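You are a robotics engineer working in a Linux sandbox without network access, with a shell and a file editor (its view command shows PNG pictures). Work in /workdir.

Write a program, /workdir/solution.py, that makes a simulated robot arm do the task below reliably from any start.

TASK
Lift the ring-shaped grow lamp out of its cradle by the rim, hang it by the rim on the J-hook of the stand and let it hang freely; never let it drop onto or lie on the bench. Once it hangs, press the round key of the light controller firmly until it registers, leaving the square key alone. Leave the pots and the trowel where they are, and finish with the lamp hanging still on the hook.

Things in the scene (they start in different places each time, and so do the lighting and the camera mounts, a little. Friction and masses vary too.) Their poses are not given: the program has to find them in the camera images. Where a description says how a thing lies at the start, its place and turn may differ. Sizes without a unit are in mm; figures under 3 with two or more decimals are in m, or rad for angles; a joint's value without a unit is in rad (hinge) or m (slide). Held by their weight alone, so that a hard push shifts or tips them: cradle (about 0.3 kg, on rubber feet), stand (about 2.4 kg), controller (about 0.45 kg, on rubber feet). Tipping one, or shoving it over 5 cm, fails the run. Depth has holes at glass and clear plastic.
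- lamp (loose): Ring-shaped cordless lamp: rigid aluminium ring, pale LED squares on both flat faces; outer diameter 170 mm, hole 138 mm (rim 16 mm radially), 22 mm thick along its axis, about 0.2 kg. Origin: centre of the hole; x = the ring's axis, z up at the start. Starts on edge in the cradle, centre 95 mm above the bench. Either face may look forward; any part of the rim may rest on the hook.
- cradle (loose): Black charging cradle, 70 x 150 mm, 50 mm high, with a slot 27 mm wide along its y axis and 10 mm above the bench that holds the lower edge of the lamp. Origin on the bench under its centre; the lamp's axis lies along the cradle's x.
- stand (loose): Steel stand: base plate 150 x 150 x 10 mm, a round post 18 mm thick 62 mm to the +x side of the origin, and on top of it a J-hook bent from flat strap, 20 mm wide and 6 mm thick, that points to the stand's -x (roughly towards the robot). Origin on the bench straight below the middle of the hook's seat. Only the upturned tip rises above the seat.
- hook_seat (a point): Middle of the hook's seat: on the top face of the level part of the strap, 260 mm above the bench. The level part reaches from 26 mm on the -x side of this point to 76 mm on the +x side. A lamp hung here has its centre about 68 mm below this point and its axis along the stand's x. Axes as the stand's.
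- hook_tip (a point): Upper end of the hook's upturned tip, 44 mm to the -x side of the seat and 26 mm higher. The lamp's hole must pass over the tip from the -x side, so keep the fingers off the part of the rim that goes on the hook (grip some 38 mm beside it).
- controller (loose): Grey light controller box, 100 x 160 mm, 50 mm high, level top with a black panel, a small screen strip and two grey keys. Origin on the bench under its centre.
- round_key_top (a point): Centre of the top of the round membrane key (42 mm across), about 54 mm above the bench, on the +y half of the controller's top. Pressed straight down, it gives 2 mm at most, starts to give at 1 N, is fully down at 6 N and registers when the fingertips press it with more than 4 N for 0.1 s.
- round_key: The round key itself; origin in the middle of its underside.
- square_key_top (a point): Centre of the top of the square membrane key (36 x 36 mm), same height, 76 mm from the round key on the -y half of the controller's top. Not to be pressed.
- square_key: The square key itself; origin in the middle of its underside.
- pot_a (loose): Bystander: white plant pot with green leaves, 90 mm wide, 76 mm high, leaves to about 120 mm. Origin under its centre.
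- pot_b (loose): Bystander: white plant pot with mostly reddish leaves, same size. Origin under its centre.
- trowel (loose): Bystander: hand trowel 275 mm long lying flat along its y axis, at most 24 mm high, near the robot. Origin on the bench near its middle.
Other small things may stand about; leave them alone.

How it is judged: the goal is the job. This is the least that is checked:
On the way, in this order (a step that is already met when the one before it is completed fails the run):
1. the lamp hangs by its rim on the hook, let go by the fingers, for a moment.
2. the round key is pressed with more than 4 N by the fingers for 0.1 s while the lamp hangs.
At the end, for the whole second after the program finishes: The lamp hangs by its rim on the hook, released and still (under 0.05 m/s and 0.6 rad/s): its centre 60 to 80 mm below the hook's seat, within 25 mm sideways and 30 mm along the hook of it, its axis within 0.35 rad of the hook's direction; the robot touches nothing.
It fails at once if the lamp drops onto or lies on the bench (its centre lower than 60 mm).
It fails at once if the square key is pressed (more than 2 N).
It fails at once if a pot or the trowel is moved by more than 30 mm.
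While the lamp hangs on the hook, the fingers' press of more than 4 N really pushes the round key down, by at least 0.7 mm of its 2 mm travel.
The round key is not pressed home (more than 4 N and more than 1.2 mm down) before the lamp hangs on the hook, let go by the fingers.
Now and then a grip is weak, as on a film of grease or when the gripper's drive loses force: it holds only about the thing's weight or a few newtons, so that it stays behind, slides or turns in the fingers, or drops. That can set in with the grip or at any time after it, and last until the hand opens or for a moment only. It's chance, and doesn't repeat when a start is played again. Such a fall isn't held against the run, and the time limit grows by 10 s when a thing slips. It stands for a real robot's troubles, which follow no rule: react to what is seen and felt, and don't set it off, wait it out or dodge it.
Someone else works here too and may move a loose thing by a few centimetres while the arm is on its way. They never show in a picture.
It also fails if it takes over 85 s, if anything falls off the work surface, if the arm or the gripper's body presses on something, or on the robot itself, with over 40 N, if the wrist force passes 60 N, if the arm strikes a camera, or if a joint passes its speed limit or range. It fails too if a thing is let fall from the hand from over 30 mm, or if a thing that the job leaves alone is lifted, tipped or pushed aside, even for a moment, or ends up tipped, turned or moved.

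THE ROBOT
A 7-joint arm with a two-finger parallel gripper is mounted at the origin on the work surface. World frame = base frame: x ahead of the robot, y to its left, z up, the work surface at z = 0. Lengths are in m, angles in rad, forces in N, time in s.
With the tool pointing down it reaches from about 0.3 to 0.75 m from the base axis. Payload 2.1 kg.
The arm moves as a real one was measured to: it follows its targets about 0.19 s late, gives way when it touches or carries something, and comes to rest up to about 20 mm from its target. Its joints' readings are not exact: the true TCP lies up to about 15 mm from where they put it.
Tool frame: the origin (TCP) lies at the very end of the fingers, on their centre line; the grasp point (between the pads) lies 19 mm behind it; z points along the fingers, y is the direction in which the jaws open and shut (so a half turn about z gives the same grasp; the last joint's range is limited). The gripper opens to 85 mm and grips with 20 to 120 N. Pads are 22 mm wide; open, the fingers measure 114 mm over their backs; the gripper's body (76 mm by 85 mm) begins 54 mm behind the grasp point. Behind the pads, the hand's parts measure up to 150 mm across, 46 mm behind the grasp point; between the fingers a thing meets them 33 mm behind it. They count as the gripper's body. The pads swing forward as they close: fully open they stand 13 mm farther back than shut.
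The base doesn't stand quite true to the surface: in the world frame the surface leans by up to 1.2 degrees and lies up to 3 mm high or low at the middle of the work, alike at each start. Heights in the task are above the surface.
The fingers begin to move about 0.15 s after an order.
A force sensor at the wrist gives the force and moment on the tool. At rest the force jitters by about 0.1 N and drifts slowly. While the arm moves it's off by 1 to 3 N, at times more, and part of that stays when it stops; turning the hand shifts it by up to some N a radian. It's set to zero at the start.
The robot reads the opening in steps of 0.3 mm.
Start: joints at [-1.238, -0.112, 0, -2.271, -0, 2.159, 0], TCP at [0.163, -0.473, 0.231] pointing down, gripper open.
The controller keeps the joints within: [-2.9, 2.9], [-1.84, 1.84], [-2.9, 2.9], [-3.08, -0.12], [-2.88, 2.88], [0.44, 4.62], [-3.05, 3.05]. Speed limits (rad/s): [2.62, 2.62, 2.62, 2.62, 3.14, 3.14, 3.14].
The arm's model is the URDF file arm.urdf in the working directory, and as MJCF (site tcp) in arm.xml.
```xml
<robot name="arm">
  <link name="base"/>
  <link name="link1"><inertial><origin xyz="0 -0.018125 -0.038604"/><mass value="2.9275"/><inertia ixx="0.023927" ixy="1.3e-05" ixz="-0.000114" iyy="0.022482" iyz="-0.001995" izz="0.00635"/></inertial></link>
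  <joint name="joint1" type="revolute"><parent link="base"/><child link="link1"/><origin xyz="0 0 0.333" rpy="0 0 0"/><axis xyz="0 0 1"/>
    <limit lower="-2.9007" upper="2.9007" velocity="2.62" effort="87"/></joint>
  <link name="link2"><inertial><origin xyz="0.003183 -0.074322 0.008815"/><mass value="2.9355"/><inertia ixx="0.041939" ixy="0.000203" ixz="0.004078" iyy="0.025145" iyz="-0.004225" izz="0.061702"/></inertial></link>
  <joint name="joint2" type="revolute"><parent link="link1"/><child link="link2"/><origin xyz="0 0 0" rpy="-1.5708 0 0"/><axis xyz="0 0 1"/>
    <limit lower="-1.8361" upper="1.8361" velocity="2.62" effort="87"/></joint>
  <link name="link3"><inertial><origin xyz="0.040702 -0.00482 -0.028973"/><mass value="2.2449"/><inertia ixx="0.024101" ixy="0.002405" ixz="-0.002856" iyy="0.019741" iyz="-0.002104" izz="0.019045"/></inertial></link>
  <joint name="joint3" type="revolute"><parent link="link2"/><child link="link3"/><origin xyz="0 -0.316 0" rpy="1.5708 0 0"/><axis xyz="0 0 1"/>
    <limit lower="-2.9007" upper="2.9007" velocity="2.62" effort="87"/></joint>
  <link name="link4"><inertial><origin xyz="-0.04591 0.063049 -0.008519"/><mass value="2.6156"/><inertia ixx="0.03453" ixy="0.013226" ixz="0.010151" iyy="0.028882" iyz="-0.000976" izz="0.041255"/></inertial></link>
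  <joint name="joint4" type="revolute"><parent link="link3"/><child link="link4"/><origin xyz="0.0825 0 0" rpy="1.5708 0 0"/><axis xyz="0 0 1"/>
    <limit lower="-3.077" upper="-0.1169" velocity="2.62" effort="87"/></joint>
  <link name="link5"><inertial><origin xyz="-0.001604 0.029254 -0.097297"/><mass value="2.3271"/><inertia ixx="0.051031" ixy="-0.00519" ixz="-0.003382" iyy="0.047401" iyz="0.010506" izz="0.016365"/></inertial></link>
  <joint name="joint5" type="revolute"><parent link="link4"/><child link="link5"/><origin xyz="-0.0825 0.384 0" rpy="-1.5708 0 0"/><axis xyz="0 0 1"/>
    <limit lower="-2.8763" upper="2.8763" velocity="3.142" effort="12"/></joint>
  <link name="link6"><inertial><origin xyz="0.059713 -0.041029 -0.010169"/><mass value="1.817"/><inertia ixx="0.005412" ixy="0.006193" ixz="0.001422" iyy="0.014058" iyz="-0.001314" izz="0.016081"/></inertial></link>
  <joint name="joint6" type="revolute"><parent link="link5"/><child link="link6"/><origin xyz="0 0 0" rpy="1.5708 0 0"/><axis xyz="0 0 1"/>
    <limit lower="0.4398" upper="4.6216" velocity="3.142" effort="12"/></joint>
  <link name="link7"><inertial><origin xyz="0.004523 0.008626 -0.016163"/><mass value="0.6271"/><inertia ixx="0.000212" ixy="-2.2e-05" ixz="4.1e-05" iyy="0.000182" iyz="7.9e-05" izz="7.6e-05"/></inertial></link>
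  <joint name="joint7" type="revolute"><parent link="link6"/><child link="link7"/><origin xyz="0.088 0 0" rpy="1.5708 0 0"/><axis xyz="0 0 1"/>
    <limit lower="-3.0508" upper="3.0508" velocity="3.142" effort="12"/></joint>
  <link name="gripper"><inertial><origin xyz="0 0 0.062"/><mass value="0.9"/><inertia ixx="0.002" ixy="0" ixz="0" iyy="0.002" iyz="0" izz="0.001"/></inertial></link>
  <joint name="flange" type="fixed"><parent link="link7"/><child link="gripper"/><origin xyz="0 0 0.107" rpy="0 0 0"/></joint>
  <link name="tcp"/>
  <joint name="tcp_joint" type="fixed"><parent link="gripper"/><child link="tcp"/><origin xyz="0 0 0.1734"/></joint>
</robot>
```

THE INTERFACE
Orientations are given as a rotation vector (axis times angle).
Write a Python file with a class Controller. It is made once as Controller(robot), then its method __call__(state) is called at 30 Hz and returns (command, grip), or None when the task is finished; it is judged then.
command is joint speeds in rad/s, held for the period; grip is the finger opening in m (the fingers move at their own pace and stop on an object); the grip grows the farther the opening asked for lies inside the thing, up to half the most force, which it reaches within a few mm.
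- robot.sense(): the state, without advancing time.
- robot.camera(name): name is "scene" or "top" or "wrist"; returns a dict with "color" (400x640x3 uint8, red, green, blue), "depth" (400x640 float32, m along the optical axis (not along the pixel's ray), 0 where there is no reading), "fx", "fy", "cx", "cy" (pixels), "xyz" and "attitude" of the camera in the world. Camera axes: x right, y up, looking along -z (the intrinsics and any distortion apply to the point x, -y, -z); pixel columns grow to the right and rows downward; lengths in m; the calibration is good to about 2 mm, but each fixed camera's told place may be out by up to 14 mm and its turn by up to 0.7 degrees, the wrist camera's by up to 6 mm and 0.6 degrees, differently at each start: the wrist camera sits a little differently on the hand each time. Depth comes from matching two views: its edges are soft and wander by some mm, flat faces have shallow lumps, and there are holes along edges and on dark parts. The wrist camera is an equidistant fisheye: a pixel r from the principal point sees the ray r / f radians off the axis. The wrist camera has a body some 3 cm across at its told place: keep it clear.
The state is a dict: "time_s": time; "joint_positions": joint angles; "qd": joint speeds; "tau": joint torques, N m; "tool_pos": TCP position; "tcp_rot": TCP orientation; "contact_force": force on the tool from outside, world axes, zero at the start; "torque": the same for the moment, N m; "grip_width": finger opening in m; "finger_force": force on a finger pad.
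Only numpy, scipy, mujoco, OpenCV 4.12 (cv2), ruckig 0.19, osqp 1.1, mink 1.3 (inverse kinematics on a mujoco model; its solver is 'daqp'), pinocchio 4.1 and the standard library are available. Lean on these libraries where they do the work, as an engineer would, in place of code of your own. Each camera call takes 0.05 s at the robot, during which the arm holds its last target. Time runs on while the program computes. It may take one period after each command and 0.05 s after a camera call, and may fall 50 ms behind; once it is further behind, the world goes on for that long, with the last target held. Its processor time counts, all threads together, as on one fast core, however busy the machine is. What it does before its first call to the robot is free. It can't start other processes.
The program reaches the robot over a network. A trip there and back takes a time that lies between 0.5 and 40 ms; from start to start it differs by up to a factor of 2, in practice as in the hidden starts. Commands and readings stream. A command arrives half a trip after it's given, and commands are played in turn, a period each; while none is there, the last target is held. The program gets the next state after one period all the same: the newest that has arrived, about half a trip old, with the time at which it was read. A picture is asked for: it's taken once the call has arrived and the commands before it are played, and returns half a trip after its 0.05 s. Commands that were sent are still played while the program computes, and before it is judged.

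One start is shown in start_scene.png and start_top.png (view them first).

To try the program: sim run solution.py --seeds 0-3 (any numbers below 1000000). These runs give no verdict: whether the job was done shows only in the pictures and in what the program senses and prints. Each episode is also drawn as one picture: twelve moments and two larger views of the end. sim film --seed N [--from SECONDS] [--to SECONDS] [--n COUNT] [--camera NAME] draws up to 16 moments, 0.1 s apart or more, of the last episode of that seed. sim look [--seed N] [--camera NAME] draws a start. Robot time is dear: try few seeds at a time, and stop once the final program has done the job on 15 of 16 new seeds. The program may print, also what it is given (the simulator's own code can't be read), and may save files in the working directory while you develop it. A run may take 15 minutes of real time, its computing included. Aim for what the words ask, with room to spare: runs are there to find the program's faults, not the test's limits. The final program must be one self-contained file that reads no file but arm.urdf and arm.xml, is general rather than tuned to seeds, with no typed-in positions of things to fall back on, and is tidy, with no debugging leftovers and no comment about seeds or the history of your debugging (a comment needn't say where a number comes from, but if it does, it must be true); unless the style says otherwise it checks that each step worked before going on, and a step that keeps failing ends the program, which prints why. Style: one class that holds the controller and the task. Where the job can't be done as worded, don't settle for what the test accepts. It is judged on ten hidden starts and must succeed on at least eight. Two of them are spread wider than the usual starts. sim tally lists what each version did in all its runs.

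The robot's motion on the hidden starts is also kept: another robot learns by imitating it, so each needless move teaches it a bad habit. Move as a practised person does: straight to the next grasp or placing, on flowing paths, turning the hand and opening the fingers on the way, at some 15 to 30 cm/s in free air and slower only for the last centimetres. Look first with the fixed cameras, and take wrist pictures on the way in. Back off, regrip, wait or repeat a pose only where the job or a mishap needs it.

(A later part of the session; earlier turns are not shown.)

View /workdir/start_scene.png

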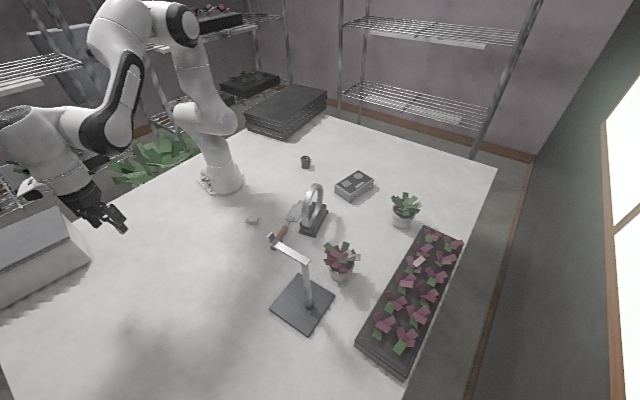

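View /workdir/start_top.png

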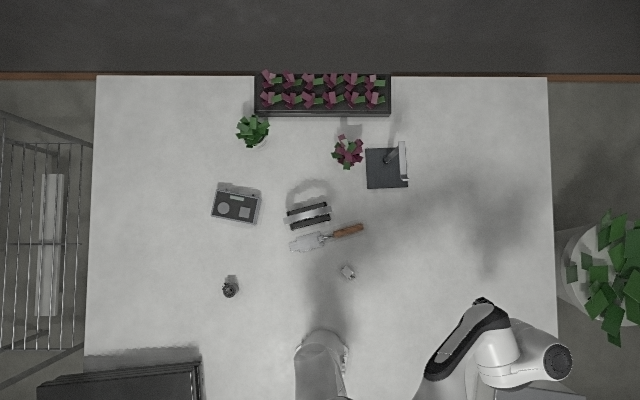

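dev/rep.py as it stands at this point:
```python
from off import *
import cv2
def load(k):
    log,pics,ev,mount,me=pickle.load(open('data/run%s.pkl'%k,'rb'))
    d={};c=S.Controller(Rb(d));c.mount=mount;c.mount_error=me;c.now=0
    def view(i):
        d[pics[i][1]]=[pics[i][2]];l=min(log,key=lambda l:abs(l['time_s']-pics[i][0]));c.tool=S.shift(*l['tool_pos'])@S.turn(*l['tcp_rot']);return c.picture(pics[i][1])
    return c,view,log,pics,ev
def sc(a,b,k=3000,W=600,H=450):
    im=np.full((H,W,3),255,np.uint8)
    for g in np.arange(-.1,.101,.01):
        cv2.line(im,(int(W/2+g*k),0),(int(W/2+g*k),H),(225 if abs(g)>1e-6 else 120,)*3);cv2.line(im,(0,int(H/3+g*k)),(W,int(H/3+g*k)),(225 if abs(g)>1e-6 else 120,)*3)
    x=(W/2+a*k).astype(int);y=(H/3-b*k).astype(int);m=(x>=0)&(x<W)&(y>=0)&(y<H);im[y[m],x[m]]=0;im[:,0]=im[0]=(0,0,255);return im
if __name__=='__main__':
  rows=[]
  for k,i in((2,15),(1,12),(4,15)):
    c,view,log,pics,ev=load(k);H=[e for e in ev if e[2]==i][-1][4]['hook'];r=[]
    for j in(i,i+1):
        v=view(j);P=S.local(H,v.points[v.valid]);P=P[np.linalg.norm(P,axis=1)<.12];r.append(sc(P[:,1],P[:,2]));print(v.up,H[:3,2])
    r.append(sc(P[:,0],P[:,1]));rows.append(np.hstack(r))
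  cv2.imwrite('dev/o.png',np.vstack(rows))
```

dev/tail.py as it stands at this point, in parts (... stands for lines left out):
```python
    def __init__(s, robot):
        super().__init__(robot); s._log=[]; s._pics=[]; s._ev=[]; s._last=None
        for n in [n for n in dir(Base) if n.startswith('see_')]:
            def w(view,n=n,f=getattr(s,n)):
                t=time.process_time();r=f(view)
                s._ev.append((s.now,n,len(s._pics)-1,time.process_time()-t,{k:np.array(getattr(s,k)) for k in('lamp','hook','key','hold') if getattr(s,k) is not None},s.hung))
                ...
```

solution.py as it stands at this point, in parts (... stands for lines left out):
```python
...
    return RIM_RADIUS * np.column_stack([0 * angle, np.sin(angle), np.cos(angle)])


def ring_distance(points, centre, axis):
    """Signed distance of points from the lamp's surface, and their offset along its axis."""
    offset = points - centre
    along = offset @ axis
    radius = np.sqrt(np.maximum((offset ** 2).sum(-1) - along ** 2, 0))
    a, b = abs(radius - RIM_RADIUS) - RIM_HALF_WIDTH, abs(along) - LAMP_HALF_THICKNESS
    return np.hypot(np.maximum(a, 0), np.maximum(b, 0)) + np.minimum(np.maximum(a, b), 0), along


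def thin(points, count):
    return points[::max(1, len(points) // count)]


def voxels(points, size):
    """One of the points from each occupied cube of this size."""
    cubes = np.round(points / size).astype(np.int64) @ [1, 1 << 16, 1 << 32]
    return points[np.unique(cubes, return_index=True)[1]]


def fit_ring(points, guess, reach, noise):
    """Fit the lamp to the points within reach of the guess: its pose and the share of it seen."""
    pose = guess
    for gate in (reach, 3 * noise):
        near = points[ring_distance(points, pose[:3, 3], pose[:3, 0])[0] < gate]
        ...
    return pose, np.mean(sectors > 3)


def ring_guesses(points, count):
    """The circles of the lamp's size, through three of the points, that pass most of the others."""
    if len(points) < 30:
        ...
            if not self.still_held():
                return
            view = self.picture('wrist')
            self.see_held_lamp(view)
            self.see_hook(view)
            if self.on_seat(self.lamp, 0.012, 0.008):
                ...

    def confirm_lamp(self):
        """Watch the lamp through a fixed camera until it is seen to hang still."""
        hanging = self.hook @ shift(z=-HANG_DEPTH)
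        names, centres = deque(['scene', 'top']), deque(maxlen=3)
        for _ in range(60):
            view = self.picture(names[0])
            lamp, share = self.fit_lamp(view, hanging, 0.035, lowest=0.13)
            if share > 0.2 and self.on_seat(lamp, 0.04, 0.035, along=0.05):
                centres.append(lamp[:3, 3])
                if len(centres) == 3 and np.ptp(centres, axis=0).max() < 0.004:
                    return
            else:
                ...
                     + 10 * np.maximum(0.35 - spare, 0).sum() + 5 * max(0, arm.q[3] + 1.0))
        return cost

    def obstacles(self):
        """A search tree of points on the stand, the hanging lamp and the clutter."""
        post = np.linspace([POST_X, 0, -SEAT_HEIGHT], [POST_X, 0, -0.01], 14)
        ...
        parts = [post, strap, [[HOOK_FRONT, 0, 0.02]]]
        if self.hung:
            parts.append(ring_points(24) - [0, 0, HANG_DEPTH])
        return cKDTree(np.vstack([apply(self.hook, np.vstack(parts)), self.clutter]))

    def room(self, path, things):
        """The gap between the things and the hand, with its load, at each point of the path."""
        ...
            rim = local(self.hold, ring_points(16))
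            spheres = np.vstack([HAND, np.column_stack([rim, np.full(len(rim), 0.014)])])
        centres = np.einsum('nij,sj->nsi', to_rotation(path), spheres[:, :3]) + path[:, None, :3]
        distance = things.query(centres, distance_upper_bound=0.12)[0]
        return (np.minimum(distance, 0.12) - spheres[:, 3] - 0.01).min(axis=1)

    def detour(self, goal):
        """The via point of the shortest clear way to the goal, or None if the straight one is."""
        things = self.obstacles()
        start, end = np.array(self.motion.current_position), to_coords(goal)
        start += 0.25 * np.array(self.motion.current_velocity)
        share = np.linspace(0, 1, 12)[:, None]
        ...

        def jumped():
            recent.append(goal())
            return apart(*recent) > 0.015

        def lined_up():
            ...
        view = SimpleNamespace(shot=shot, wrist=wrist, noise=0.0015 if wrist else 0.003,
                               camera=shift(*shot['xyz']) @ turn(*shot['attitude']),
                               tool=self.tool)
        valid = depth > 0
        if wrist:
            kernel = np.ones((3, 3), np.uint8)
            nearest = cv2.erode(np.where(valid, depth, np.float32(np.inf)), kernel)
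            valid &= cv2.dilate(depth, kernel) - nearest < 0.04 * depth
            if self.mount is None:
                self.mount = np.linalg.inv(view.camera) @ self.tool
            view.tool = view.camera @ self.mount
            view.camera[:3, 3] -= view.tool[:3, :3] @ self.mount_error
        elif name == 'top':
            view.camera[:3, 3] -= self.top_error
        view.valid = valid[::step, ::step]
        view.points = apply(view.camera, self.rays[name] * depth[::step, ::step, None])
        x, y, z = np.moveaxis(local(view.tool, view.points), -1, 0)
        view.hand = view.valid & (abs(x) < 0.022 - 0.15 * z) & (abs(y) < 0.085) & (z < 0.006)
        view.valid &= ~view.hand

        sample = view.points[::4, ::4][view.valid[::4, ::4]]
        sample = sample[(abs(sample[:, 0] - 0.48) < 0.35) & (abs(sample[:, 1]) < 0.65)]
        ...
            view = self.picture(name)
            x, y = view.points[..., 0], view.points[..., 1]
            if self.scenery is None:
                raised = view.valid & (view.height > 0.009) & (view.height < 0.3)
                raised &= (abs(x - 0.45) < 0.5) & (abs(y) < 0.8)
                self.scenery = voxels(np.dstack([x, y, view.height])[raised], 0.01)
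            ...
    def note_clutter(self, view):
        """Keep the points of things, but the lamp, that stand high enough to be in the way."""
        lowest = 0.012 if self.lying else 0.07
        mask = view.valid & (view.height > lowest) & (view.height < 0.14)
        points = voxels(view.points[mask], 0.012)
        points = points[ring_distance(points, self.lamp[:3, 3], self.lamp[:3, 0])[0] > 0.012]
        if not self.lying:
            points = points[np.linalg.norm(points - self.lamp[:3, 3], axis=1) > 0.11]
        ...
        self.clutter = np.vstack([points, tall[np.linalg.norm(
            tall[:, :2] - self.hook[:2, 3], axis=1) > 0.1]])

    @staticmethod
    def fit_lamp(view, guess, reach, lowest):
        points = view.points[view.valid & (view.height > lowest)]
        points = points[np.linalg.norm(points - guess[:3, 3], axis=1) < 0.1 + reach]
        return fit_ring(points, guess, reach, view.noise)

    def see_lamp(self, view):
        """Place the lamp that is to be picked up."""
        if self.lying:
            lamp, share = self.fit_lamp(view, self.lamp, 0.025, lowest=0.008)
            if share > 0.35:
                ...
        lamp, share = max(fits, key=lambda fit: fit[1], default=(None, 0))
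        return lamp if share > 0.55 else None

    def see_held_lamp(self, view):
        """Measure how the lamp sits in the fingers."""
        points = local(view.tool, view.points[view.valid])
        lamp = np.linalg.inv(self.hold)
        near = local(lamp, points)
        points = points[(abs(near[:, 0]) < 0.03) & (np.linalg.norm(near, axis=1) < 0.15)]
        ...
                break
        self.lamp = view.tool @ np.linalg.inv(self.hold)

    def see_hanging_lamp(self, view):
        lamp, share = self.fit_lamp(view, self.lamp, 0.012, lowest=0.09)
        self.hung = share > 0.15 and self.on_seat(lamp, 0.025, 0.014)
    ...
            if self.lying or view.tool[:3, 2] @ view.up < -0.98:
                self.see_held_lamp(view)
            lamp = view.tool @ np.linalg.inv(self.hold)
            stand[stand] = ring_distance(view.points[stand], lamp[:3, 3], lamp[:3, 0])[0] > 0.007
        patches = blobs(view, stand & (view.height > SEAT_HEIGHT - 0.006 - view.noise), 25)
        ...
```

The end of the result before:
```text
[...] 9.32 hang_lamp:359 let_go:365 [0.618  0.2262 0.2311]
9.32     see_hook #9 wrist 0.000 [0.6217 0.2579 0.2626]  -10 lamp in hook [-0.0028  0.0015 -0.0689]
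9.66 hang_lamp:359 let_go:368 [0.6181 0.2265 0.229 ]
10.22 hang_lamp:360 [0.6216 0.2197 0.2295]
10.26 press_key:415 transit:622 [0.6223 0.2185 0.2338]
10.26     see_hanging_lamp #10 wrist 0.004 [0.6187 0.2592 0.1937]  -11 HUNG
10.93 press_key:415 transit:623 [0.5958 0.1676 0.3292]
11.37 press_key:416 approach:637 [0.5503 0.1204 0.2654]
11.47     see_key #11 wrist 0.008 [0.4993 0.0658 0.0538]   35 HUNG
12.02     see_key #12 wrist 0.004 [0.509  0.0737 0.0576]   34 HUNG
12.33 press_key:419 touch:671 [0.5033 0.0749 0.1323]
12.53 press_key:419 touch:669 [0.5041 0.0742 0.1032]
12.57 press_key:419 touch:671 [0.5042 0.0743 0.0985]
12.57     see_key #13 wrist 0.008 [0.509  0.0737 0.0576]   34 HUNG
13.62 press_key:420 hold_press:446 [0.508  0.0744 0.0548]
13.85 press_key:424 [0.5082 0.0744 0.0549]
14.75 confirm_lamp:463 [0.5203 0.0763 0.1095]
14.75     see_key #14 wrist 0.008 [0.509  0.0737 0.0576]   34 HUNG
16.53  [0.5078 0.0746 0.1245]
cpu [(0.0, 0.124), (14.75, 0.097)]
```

```bash
cd /workdir; sed -i 's/def w(view,n=n/def w(view,*a,n=n/; s/r=f(view)/r=f(view,*a)/' dev/tail.py; cat > dev/d1.py <<'E'
from rep import *
rows=[]
for k,i,j in((6,3,6),(7,2,5),(3,4,7)):
    c,view,log,pics,ev=load(k);L=[e for e in ev if e[2]==j][-1][4]['lamp'];v=view(i);P=S.local(L,v.points[v.valid]);P=P[np.linalg.norm(P,axis=1)<.12]
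    l=c.standing_lamp(v);print(fmt(L),l is not None and fmt(l),l is not None and l[2,0])
    rows.append(np.hstack([sc(P[:,1],P[:,2]-.05),sc(P[:,1],P[:,0]),cv2.resize(pics[i][2]['color'],(720,450))]))
cv2.imwrite('dev/o.png',np.vstack(rows))
c,view,log,pics,ev=load(8);c.hook=ev[-1][4]['hook']
for i in range(15,len(pics)):
    v=view(i);l,s=c.fit_lamp(v,c.hook@S.shift(z=-.068),.035,.13);print(i,pics[i][:2],s,S.local(c.hook,l[:3,3]),l[:3,0])
for k in (5,6,7,8):
    c,view,log,pics,ev=load(k);c=S.Controller(Rb(dict(wrist=[pics[0][2]],top=[pics[1][2]])));c(log[0]);T=c.obstacles()
    path=np.linspace(S.to_coords(c.tool),S.to_coords(S.shift(z=.1)@c.lamp@c.hold),12);print(k,c.room(path,T),path[[0,-1],5],c.clutter[:,2].max(),T.data[T.query(c.tool[:3,3])[1]])
E
python dev/d1.py
```

View /workdir/dev/o.png

```text
[ 0.4786 -0.3671  0.0952]  -43 [ 0.4725 -0.3776  0.1088]  -45 0.014897578865032035
[0.5743 0.247  0.1015]  -22 [0.5691 0.2291 0.1055]  -20 0.10055859565397808
[0.6207 0.0801 0.0995]   10 [0.6227 0.077  0.0999]    9 0.023163834389899038
15 (14.75, 'scene') 0.75 [-0.003   0.0166 -0.0671] [ 0.978  -0.2035 -0.0451]
16 (14.9333, 'scene') 0.75 [ 0.0027  0.0076 -0.0699] [ 0.9918 -0.1276 -0.0011]
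17 (15.075, 'scene') 0.7916666666666666 [-0.0057  0.0165 -0.0666] [ 0.9863 -0.1643  0.016 ]
18 (15.225, 'scene') 0.7916666666666666 [-0.0002  0.0009 -0.0652] [ 0.985  -0.1686 -0.0364]
19 (15.375, 'scene') 0.75 [ 0.0013  0.0017 -0.0663] [ 0.9879 -0.1539 -0.0201]
20 (15.525, 'scene') 0.75 [-0.0069  0.0164 -0.0664] [ 0.9892 -0.1466 -0.0035]
21 (15.6667, 'scene') 0.8333333333333334 [-0.0073  0.0155 -0.0677] [ 0.9871 -0.1599 -0.0013]
22 (15.8083, 'scene') 0.7916666666666666 [-0.0017  0.0154 -0.0686] [ 0.9942 -0.1069 -0.0074]
23 (15.95, 'scene') 0.75 [-0.0065  0.0161 -0.0676] [ 0.9857 -0.1684  0.0089]
24 (16.1, 'scene') 0.75 [-0.0026  0.0171 -0.0666] [ 0.9793 -0.1959 -0.0502]
25 (16.25, 'scene') 0.75 [-0.0066  0.0163 -0.0671] [ 0.9871 -0.1598 -0.0036]
26 (16.3917, 'scene') 0.7916666666666666 [-0.0067  0.0164 -0.067 ] [ 0.9869 -0.1609  0.0078]
27 (16.5333, 'scene') 0.75 [-0.005   0.0165 -0.0672] [ 0.9856 -0.1678  0.0212]
28 (16.6083, 'scene') 0.7916666666666666 [-0.0065  0.0173 -0.067 ] [ 0.987  -0.1607  0.0084]
29 (16.6833, 'scene') 0.75 [-0.0048  0.0173 -0.0674] [ 0.9846 -0.1692 -0.0434]
30 (16.7583, 'scene') 0.75 [-0.0065  0.0168 -0.0671] [ 0.9891 -0.147   0.001 ]
5 [0.05 0.05 0.05 0.05 0.05 0.05 0.05 0.05 0.05 0.05 0.05 0.05] [-1.2379  1.5033] 0.14340931497323112 [ 0.1536 -0.4712  0.1246]
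6 [0.05 0.05 0.05 0.05 0.05 0.05 0.05 0.05 0.05 0.05 0.05 0.05] [-1.238  0.817] 0.13987226553119494 [ 0.1721 -0.4887  0.1142]
7 [0.05 0.05 0.05 0.05 0.05 0.05 0.05 0.05 0.05 0.05 0.05 0.05] [-1.2379  1.239 ] 0.13984813168940097 [ 0.1173 -0.4322  0.1223]
8 [0.05 0.05 0.05 0.05 0.05 0.05 0.05 0.05 0.05 0.05 0.05 0.05] [-1.238  -1.6761] 0.13873720089622124 [-0.0002 -0.3664  0.1022]
```

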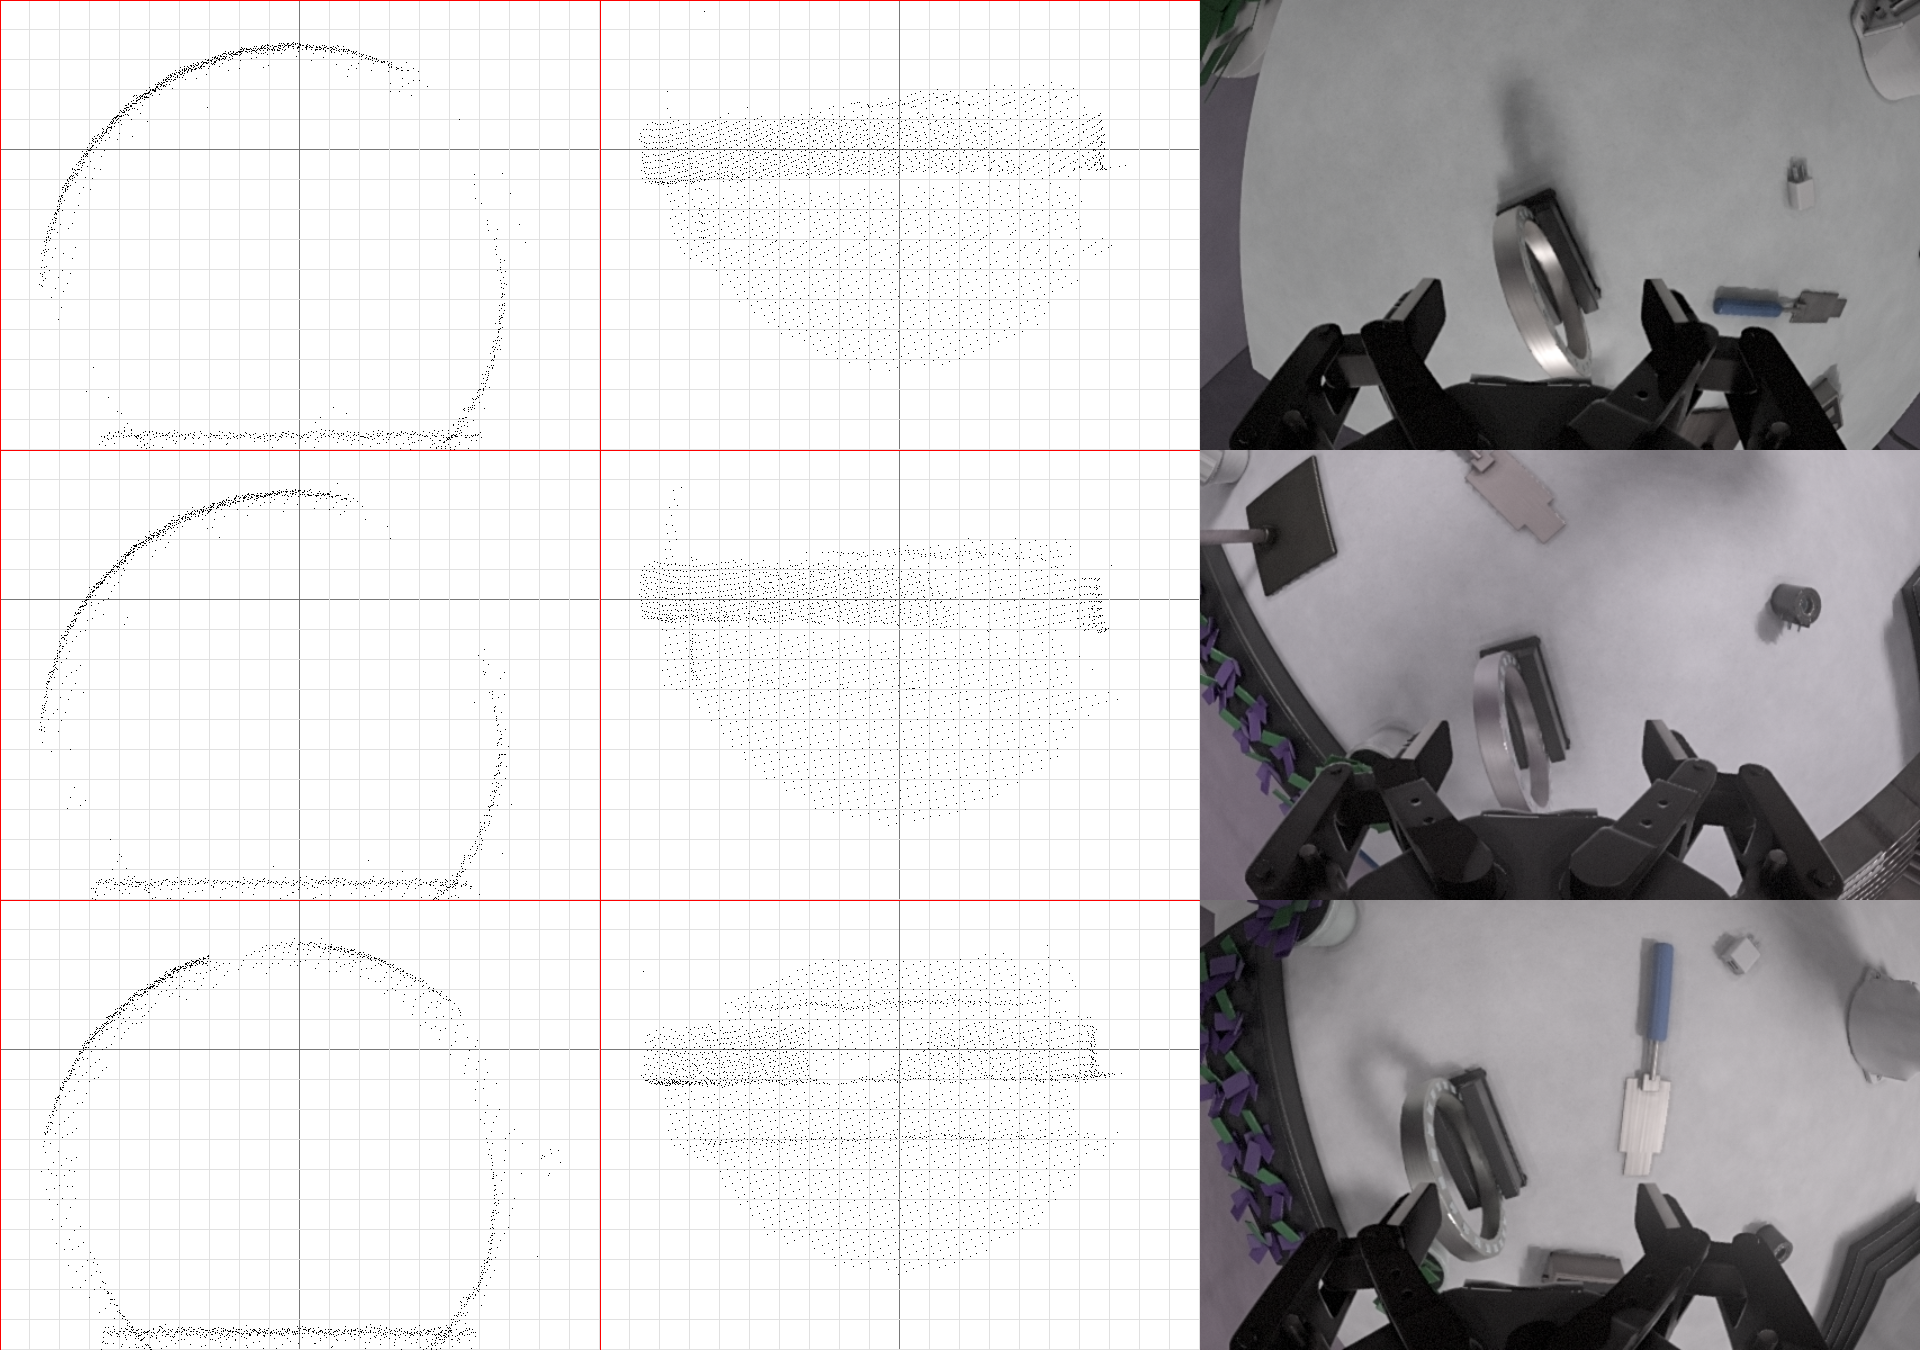

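```bash
cd /workdir; cat > dev/ed.py <<'E'
class Ed:
    def __init__(s,fn='solution.py'): s.fn=fn;s.s=open(fn).read()
    def rep(s,a,b):
        assert a in s.s,a
        s.s=s.s.replace(a,b)
    def cut(s,a,b,new):
        i=s.s.index(a);j=s.s.index(b,i);s.s=s.s[:i]+new+s.s[j:]
    def save(s): open(s.fn,'w').write(s.s)
E
cd dev; python - <<'E'
from ed import Ed
e=Ed('../solution.py')
e.cut("def ring_distance","def thin",'''def ring_distance(points, centre, axis):
    """Signed distance of points from the lamp's surface."""
    offset = points - centre
    along = offset @ axis
    radius = np.sqrt(np.maximum((offset ** 2).sum(-1) - along ** 2, 0))
    a, b = abs(radius - RIM_RADIUS) - RIM_HALF_WIDTH, abs(along) - LAMP_HALF_THICKNESS
    return np.hypot(np.maximum(a, 0), np.maximum(b, 0)) + np.minimum(np.maximum(a, b), 0)


def ring_misfit(points, centre, axis, eye):
    """How far points lie off the lamp's faces that the eye can see, outside it, and off centre."""
    along = (points - centre) @ axis
    radial = points - centre - np.outer(along, axis)
    facing = np.sign(((eye - points) * radial).sum(1))
    off = facing * (np.linalg.norm(radial, axis=1) - RIM_RADIUS) - RIM_HALF_WIDTH
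    side = (eye - centre) @ axis
    if abs(side) > 2 * LAMP_HALF_THICKNESS:
        off = np.maximum(off, np.sign(side) * along - LAMP_HALF_THICKNESS)
    return np.r_[off, np.maximum(ring_distance(points, centre, axis), 0), 0.08 * along]


''')
e.cut("def fit_ring","def ring_guesses",'''def fit_ring(view, guess, reach, lowest):
    """Fit the lamp to the points within reach of the guess: its pose and the share of it seen."""
    points = view.points[view.valid & (view.height > lowest)]
    points = points[np.linalg.norm(points - guess[:3, 3], axis=1) < 0.11 + reach]
    pose = guess
    for gate in (reach, reach / 2, 2 * view.noise):
        near = thin(points[ring_distance(points, pose[:3, 3], pose[:3, 0]) < gate], 200)
        if len(near) < 30:
            return guess, 0.0

        def placed(p, pose=pose):
            return pose[:3, 3] + p[:3], unit(pose[:3, 0] + pose[:3, 1:3] @ p[3:] / RIM_RADIUS)

        def residual(p, near=near):
            return np.r_[ring_misfit(near, *placed(p), view.camera[:3, 3]), 0.1 * p]

        fit = least_squares(residual, np.zeros(5), loss='soft_l1', f_scale=view.noise,
                            x_scale=0.01, ftol=3e-3, max_nfev=8)
        pose = ring_frame(*placed(fit.x), guess[:3, 2])
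    distance = abs(ring_distance(points, pose[:3, 3], pose[:3, 0]))
    rim = local(pose, points[distance < 2 * view.noise])
    if len(rim) < 0.6 * (distance < 0.01).sum():
        return guess, 0.0
    sectors = np.histogram(np.arctan2(rim[:, 1], rim[:, 2]), 24, (-np.pi, np.pi))[0]
    return pose, np.mean(sectors > 3)


''')
e.cut("    @staticmethod\n    def fit_lamp","    def see_lamp","")
e.rep("self.fit_lamp(","fit_ring(")
e.rep("*ring)[0]","*ring)");e.rep("self.lamp[:3, 0])[0]","self.lamp[:3, 0])");e.rep("lamp[:3, 0])[0]","lamp[:3, 0])")
e.cut("        points = local(view.tool, view.points[view.valid])\n        lamp = np.linalg.inv","    def see_hanging",'''        pinch = view.tool @ shift(z=-0.015)
        self.lamp = view.tool @ np.linalg.inv(self.hold)
        for angle in (0, 0.4, -0.4):
            guess = pinch @ turn(y=angle) @ np.linalg.inv(pinch) @ self.lamp
            found, share = fit_ring(view, guess, 0.02, lowest=0.055)
            if share > 0.15:
                centre, axis = found[:3, 3], (found if self.lying else self.lamp)[:3, 0]
                self.lamp = ring_frame(centre, axis, pinch[:3, 3] - centre)
                self.hold = np.linalg.inv(self.lamp) @ view.tool
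                return

''')
e.rep("lamp, share = fit_ring(view, guess, 0.015, lowest=0.06)","lamp, share = fit_ring(view, guess, 0.02, lowest=0.06)")
e.rep("""distance_upper_bound=0.12)[0]
        return (np.minimum(distance, 0.12)""","""distance_upper_bound=0.15)[0]
        return (np.minimum(distance, 0.15)""")
e.rep("def obstacles(self):","def obstacles(self, sunk=0.0):")
e.rep("np.vstack(parts)), self.clutter]))","np.vstack(parts)),\n                                  self.clutter - sunk * self.up]))")
e.rep("""        things = self.obstacles()
        start, end""","""        things = self.obstacles(sunk=MARGIN / 2)       # heights are surer than places
        start, end""")
e.cut("        valid = depth > 0\n","            if self.mount is None",'''        valid, kernel = depth > 0, np.ones((3, 3), np.uint8)
        nearest = cv2.erode(np.where(valid, depth, np.float32(np.inf)), kernel)
        off_edges = valid & (cv2.dilate(depth, kernel) - nearest < 0.04 * depth)
        if wrist:
''')
e.rep("        view.valid = valid[::step, ::step]\n","        view.solid = off_edges[::step, ::step]\n        view.valid = view.solid if wrist else valid\n")
e.rep("        view.valid &= ~view.hand\n","        view.valid, view.solid = view.valid & ~view.hand, view.solid & ~view.hand\n")
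e.rep("raised = view.valid &","raised = view.solid &")
e.rep("mask = view.valid & (view.height > lowest) & (view.height < 0.14)","mask = view.valid & view.solid & (view.height > lowest) & (view.height < 0.14)")
e.rep("return apart(*recent) > 0.015","return apart(*recent) > 0.022")
e.rep("""        hanging = self.hook @ shift(z=-HANG_DEPTH)
        names""","""        guess = self.hook @ shift(z=-HANG_DEPTH)
        names""")
e.rep("fit_ring(view, hanging, 0.035, lowest=0.13)","fit_ring(view, guess, 0.035, lowest=0.13)")
e.rep("""                centres.append(lamp[:3, 3])
""","""                guess = lamp
                centres.append(lamp[:3, 3])
""")
e.save()
E
cd ..; cat > dev/d2.py <<'E'
from rep import *
import time
for k in sys.argv[1:]:
    c,view,log,pics,ev=load(k);print('run',k)
    for e in ev:
        if e[1]=='see_lamp':
            v=view(e[2]);t=time.process_time();l=c.standing_lamp(v);print('  lamp',e[2],fmt(e[4]['lamp']),'->',l is not None and (fmt(l),l[2,0].round(3)),round(time.process_time()-t,3))
        if e[1]=='see_held_lamp':
            v=view(e[2]);c.hold=e[4]['hold']@S.turn(y=.3)@S.shift(z=.008);t=time.process_time();c.see_held_lamp(v);print('  held',e[2],np.linalg.inv(e[4]['hold'])[:3,3],np.linalg.inv(c.hold)[:3,3],round(time.process_time()-t,3))
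    c.hook=ev[-1][4]['hook'];g=c.hook@S.shift(z=-.068)
    for i in range(ev[-1][2]+1,len(pics))[:8]:
        v=view(i);t=time.process_time();g,s=S.fit_ring(v,g,.035,.13);print('  end',i,pics[i][:2],round(s,2),S.local(c.hook,g[:3,3]),round(time.process_time()-t,3))
E
python dev/d2.py 3 4 6 7 8
```

```text
run 3
  lamp 1 [0.6037 0.1091 0.0886]   11 -> ('[0.6037 0.1088 0.0977]   11', np.float64(-0.06)) 0.016
  lamp 2 [0.6037 0.1091 0.0886]   11 -> False 0.001
  lamp 3 [0.6037 0.1091 0.0886]   11 -> False 0.001
  lamp 4 [0.6227 0.077  0.0999]    9 -> ('[0.6221 0.0769 0.0999]    9', np.float64(0.015)) 0.009
  lamp 5 [0.6203 0.0789 0.1002]    9 -> ('[0.6205 0.0789 0.1005]    9', np.float64(0.002)) 0.01
  lamp 6 [0.6221 0.0798 0.0996]    8 -> ('[0.621  0.0796 0.0998]    9', np.float64(0.013)) 0.009
  lamp 7 [0.6207 0.0801 0.0995]   10 -> ('[0.6211 0.0801 0.0996]   10', np.float64(0.016)) 0.01
  end 26 (20.6417, 'scene') 0.83 [-0.0006  0.0045 -0.0776] 0.011
  end 27 (20.825, 'scene') 0.83 [-0.0004  0.0046 -0.0776] 0.01
  end 28 (20.9667, 'scene') 0.83 [-0.0006  0.0045 -0.0772] 0.009
  end 29 (21.0417, 'scene') 0.83 [-0.0002  0.005  -0.0775] 0.011
  end 30 (21.1167, 'scene') 0.83 [-0.0003  0.0047 -0.0772] 0.012
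  end 31 (21.1917, 'scene') 0.79 [-0.0003  0.0042 -0.0779] 0.012
run 4
  lamp 1 [0.5399 0.2777 0.1066]  -25 -> ('[0.539  0.2779 0.0977]  -25', np.float64(0.058)) 0.012
  lamp 2 [0.5399 0.2777 0.1066]  -25 -> False 0.001
  lamp 3 [0.5399 0.2777 0.1066]  -25 -> False 0.001
  lamp 4 [0.5398 0.2665 0.1005]  -27 -> ('[0.5409 0.2659 0.1008]  -26', np.float64(0.003)) 0.017
  lamp 5 [0.5382 0.2681 0.1008]  -25 -> ('[0.5368 0.2687 0.1011]  -25', np.float64(-0.003)) 0.012
  end 24 (18.7833, 'scene') 0.75 [-0.015   0.0215 -0.0724] 0.016
  end 25 (18.9833, 'scene') 0.75 [-0.015   0.0211 -0.0724] 0.01
  end 26 (19.1333, 'scene') 0.79 [-0.0152  0.0216 -0.0718] 0.009
  end 27 (19.2167, 'scene') 0.75 [-0.0146  0.0207 -0.0724] 0.009
  end 28 (19.3, 'scene') 0.75 [-0.0152  0.0213 -0.0717] 0.01
  end 29 (19.3833, 'scene') 0.75 [-0.0159  0.0221 -0.0719] 0.01
run 6
  lamp 1 [ 0.4854 -0.3589  0.0903]  -43 -> ('[ 0.4857 -0.3587  0.0906]  -44', np.float64(-0.003)) 0.011
  lamp 2 [ 0.4773 -0.3747  0.0915]  -45 -> ('[ 0.477  -0.3745  0.0916]  -45', np.float64(0.004)) 0.01
  lamp 3 [ 0.4725 -0.3776  0.1088]  -45 -> ('[ 0.4789 -0.37    0.0949]  -45', np.float64(0.008)) 0.009
  lamp 4 [ 0.4788 -0.3675  0.0951]  -45 -> ('[ 0.4787 -0.3675  0.0951]  -45', np.float64(0.004)) 0.009
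  lamp 5 [ 0.4788 -0.3675  0.0951]  -45 -> False 0.001
  lamp 6 [ 0.4786 -0.3671  0.0952]  -43 -> ('[ 0.479  -0.3675  0.0953]  -46', np.float64(0.005)) 0.01
  held 8 [ 0.0006 -0.      0.0492] [0.0005 0.0002 0.0491] 0.011
  held 11 [ 0.0006 -0.0033  0.0492] [ 0.0007 -0.0014  0.049 ] 0.012
  end 17 (15.6667, 'scene') 0.67 [-0.0055  0.0135 -0.0745] 0.016
  end 18 (15.85, 'scene') 0.62 [-0.0066  0.0126 -0.0753] 0.018
  end 19 (15.9917, 'scene') 0.67 [-0.0054  0.0126 -0.0759] 0.016
  end 20 (16.075, 'scene') 0.67 [-0.005   0.0124 -0.0756] 0.019
  end 21 (16.15, 'scene') 0.71 [-0.0057  0.0126 -0.0755] 0.019
  end 22 (16.225, 'scene') 0.71 [-0.0052  0.0135 -0.075 ] 0.021
run 7
  lamp 1 [0.5588 0.2572 0.0959]  -19 -> ('[0.5561 0.2582 0.0964]  -18', np.float64(-0.087)) 0.019
  lamp 2 [0.5691 0.2291 0.1055]  -20 -> ('[0.5749 0.2445 0.1024]  -20', np.float64(0.011)) 0.015
  lamp 3 [0.5744 0.2465 0.1022]  -19 -> ('[0.5744 0.2466 0.1024]  -20', np.float64(0.029)) 0.009
  lamp 4 [0.5744 0.2465 0.1022]  -19 -> False 0.001
  lamp 5 [0.5743 0.247  0.1015]  -22 -> ('[0.5737 0.2473 0.1017]  -20', np.float64(0.012)) 0.009
  held 7 [ 0.0019 -0.0011  0.0514] [0.0018 0.0001 0.0512] 0.014
  held 8 [ 0.0021 -0.0001  0.0513] [ 0.002  -0.0002  0.051 ] 0.013
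  held 11 [ 0.0018 -0.0031  0.0514] [ 0.0019 -0.0006  0.0513] 0.014
  end 20 (17.575, 'scene') 0.75 [-0.0093  0.0039 -0.0773] 0.012
  end 21 (17.775, 'scene') 0.79 [-0.0097  0.0038 -0.0768] 0.01
  end 22 (17.925, 'scene') 0.75 [-0.0103  0.0031 -0.0773] 0.01
  end 23 (18.05, 'scene') 0.75 [-0.0104  0.0033 -0.0772] 0.012
  end 24 (18.1333, 'scene') 0.79 [-0.0105  0.0045 -0.0765] 0.012
  end 25 (18.2167, 'scene') 0.75 [-0.0103  0.0037 -0.0771] 0.01
  end 26 (18.3, 'scene') 0.79 [-0.0105  0.004  -0.0767] 0.012
run 8
  lamp 1 [ 0.5478 -0.2485  0.0939]   -6 -> ('[ 0.5465 -0.2483  0.094 ]   -7', np.float64(-0.079)) 0.02
  lamp 2 [ 0.5482 -0.2657  0.0913]   -9 -> ('[ 0.5481 -0.2656  0.0916]   -9', np.float64(-0.001)) 0.008
  lamp 3 [ 0.5486 -0.2625  0.0942]   -9 -> ('[ 0.5488 -0.2625  0.0945]   -9', np.float64(0.004)) 0.014
  lamp 4 [ 0.5487 -0.2597  0.0955]   -9 -> ('[ 0.5482 -0.2596  0.0956]   -8', np.float64(-0.01)) 0.019
  held 6 [-0.0028  0.0024  0.0495] [-0.0028  0.0022  0.0492] 0.009
  held 7 [-0.0029  0.0028  0.0496] [-0.0029  0.0013  0.0494] 0.017
  held 9 [-0.003   0.0058  0.0493] [-0.0031  0.003   0.0493] 0.012
  end 15 (14.75, 'scene') 0.75 [-0.0079  0.0161 -0.0669] 0.016
  end 16 (14.9333, 'scene') 0.79 [-0.0089  0.0164 -0.0659] 0.011
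  end 17 (15.075, 'scene') 0.79 [-0.0071  0.0163 -0.0661] 0.012
  end 18 (15.225, 'scene') 0.75 [-0.0082  0.0163 -0.0669] 0.011
  end 19 (15.375, 'scene') 0.75 [-0.0076  0.0166 -0.0663] 0.011
  end 20 (15.525, 'scene') 0.75 [-0.0079  0.0162 -0.0658] 0.012
  end 21 (15.6667, 'scene') 0.88 [-0.0082  0.0157 -0.067 ] 0.011
  end 22 (15.8083, 'scene') 0.79 [-0.0086  0.0159 -0.067 ] 0.011
```

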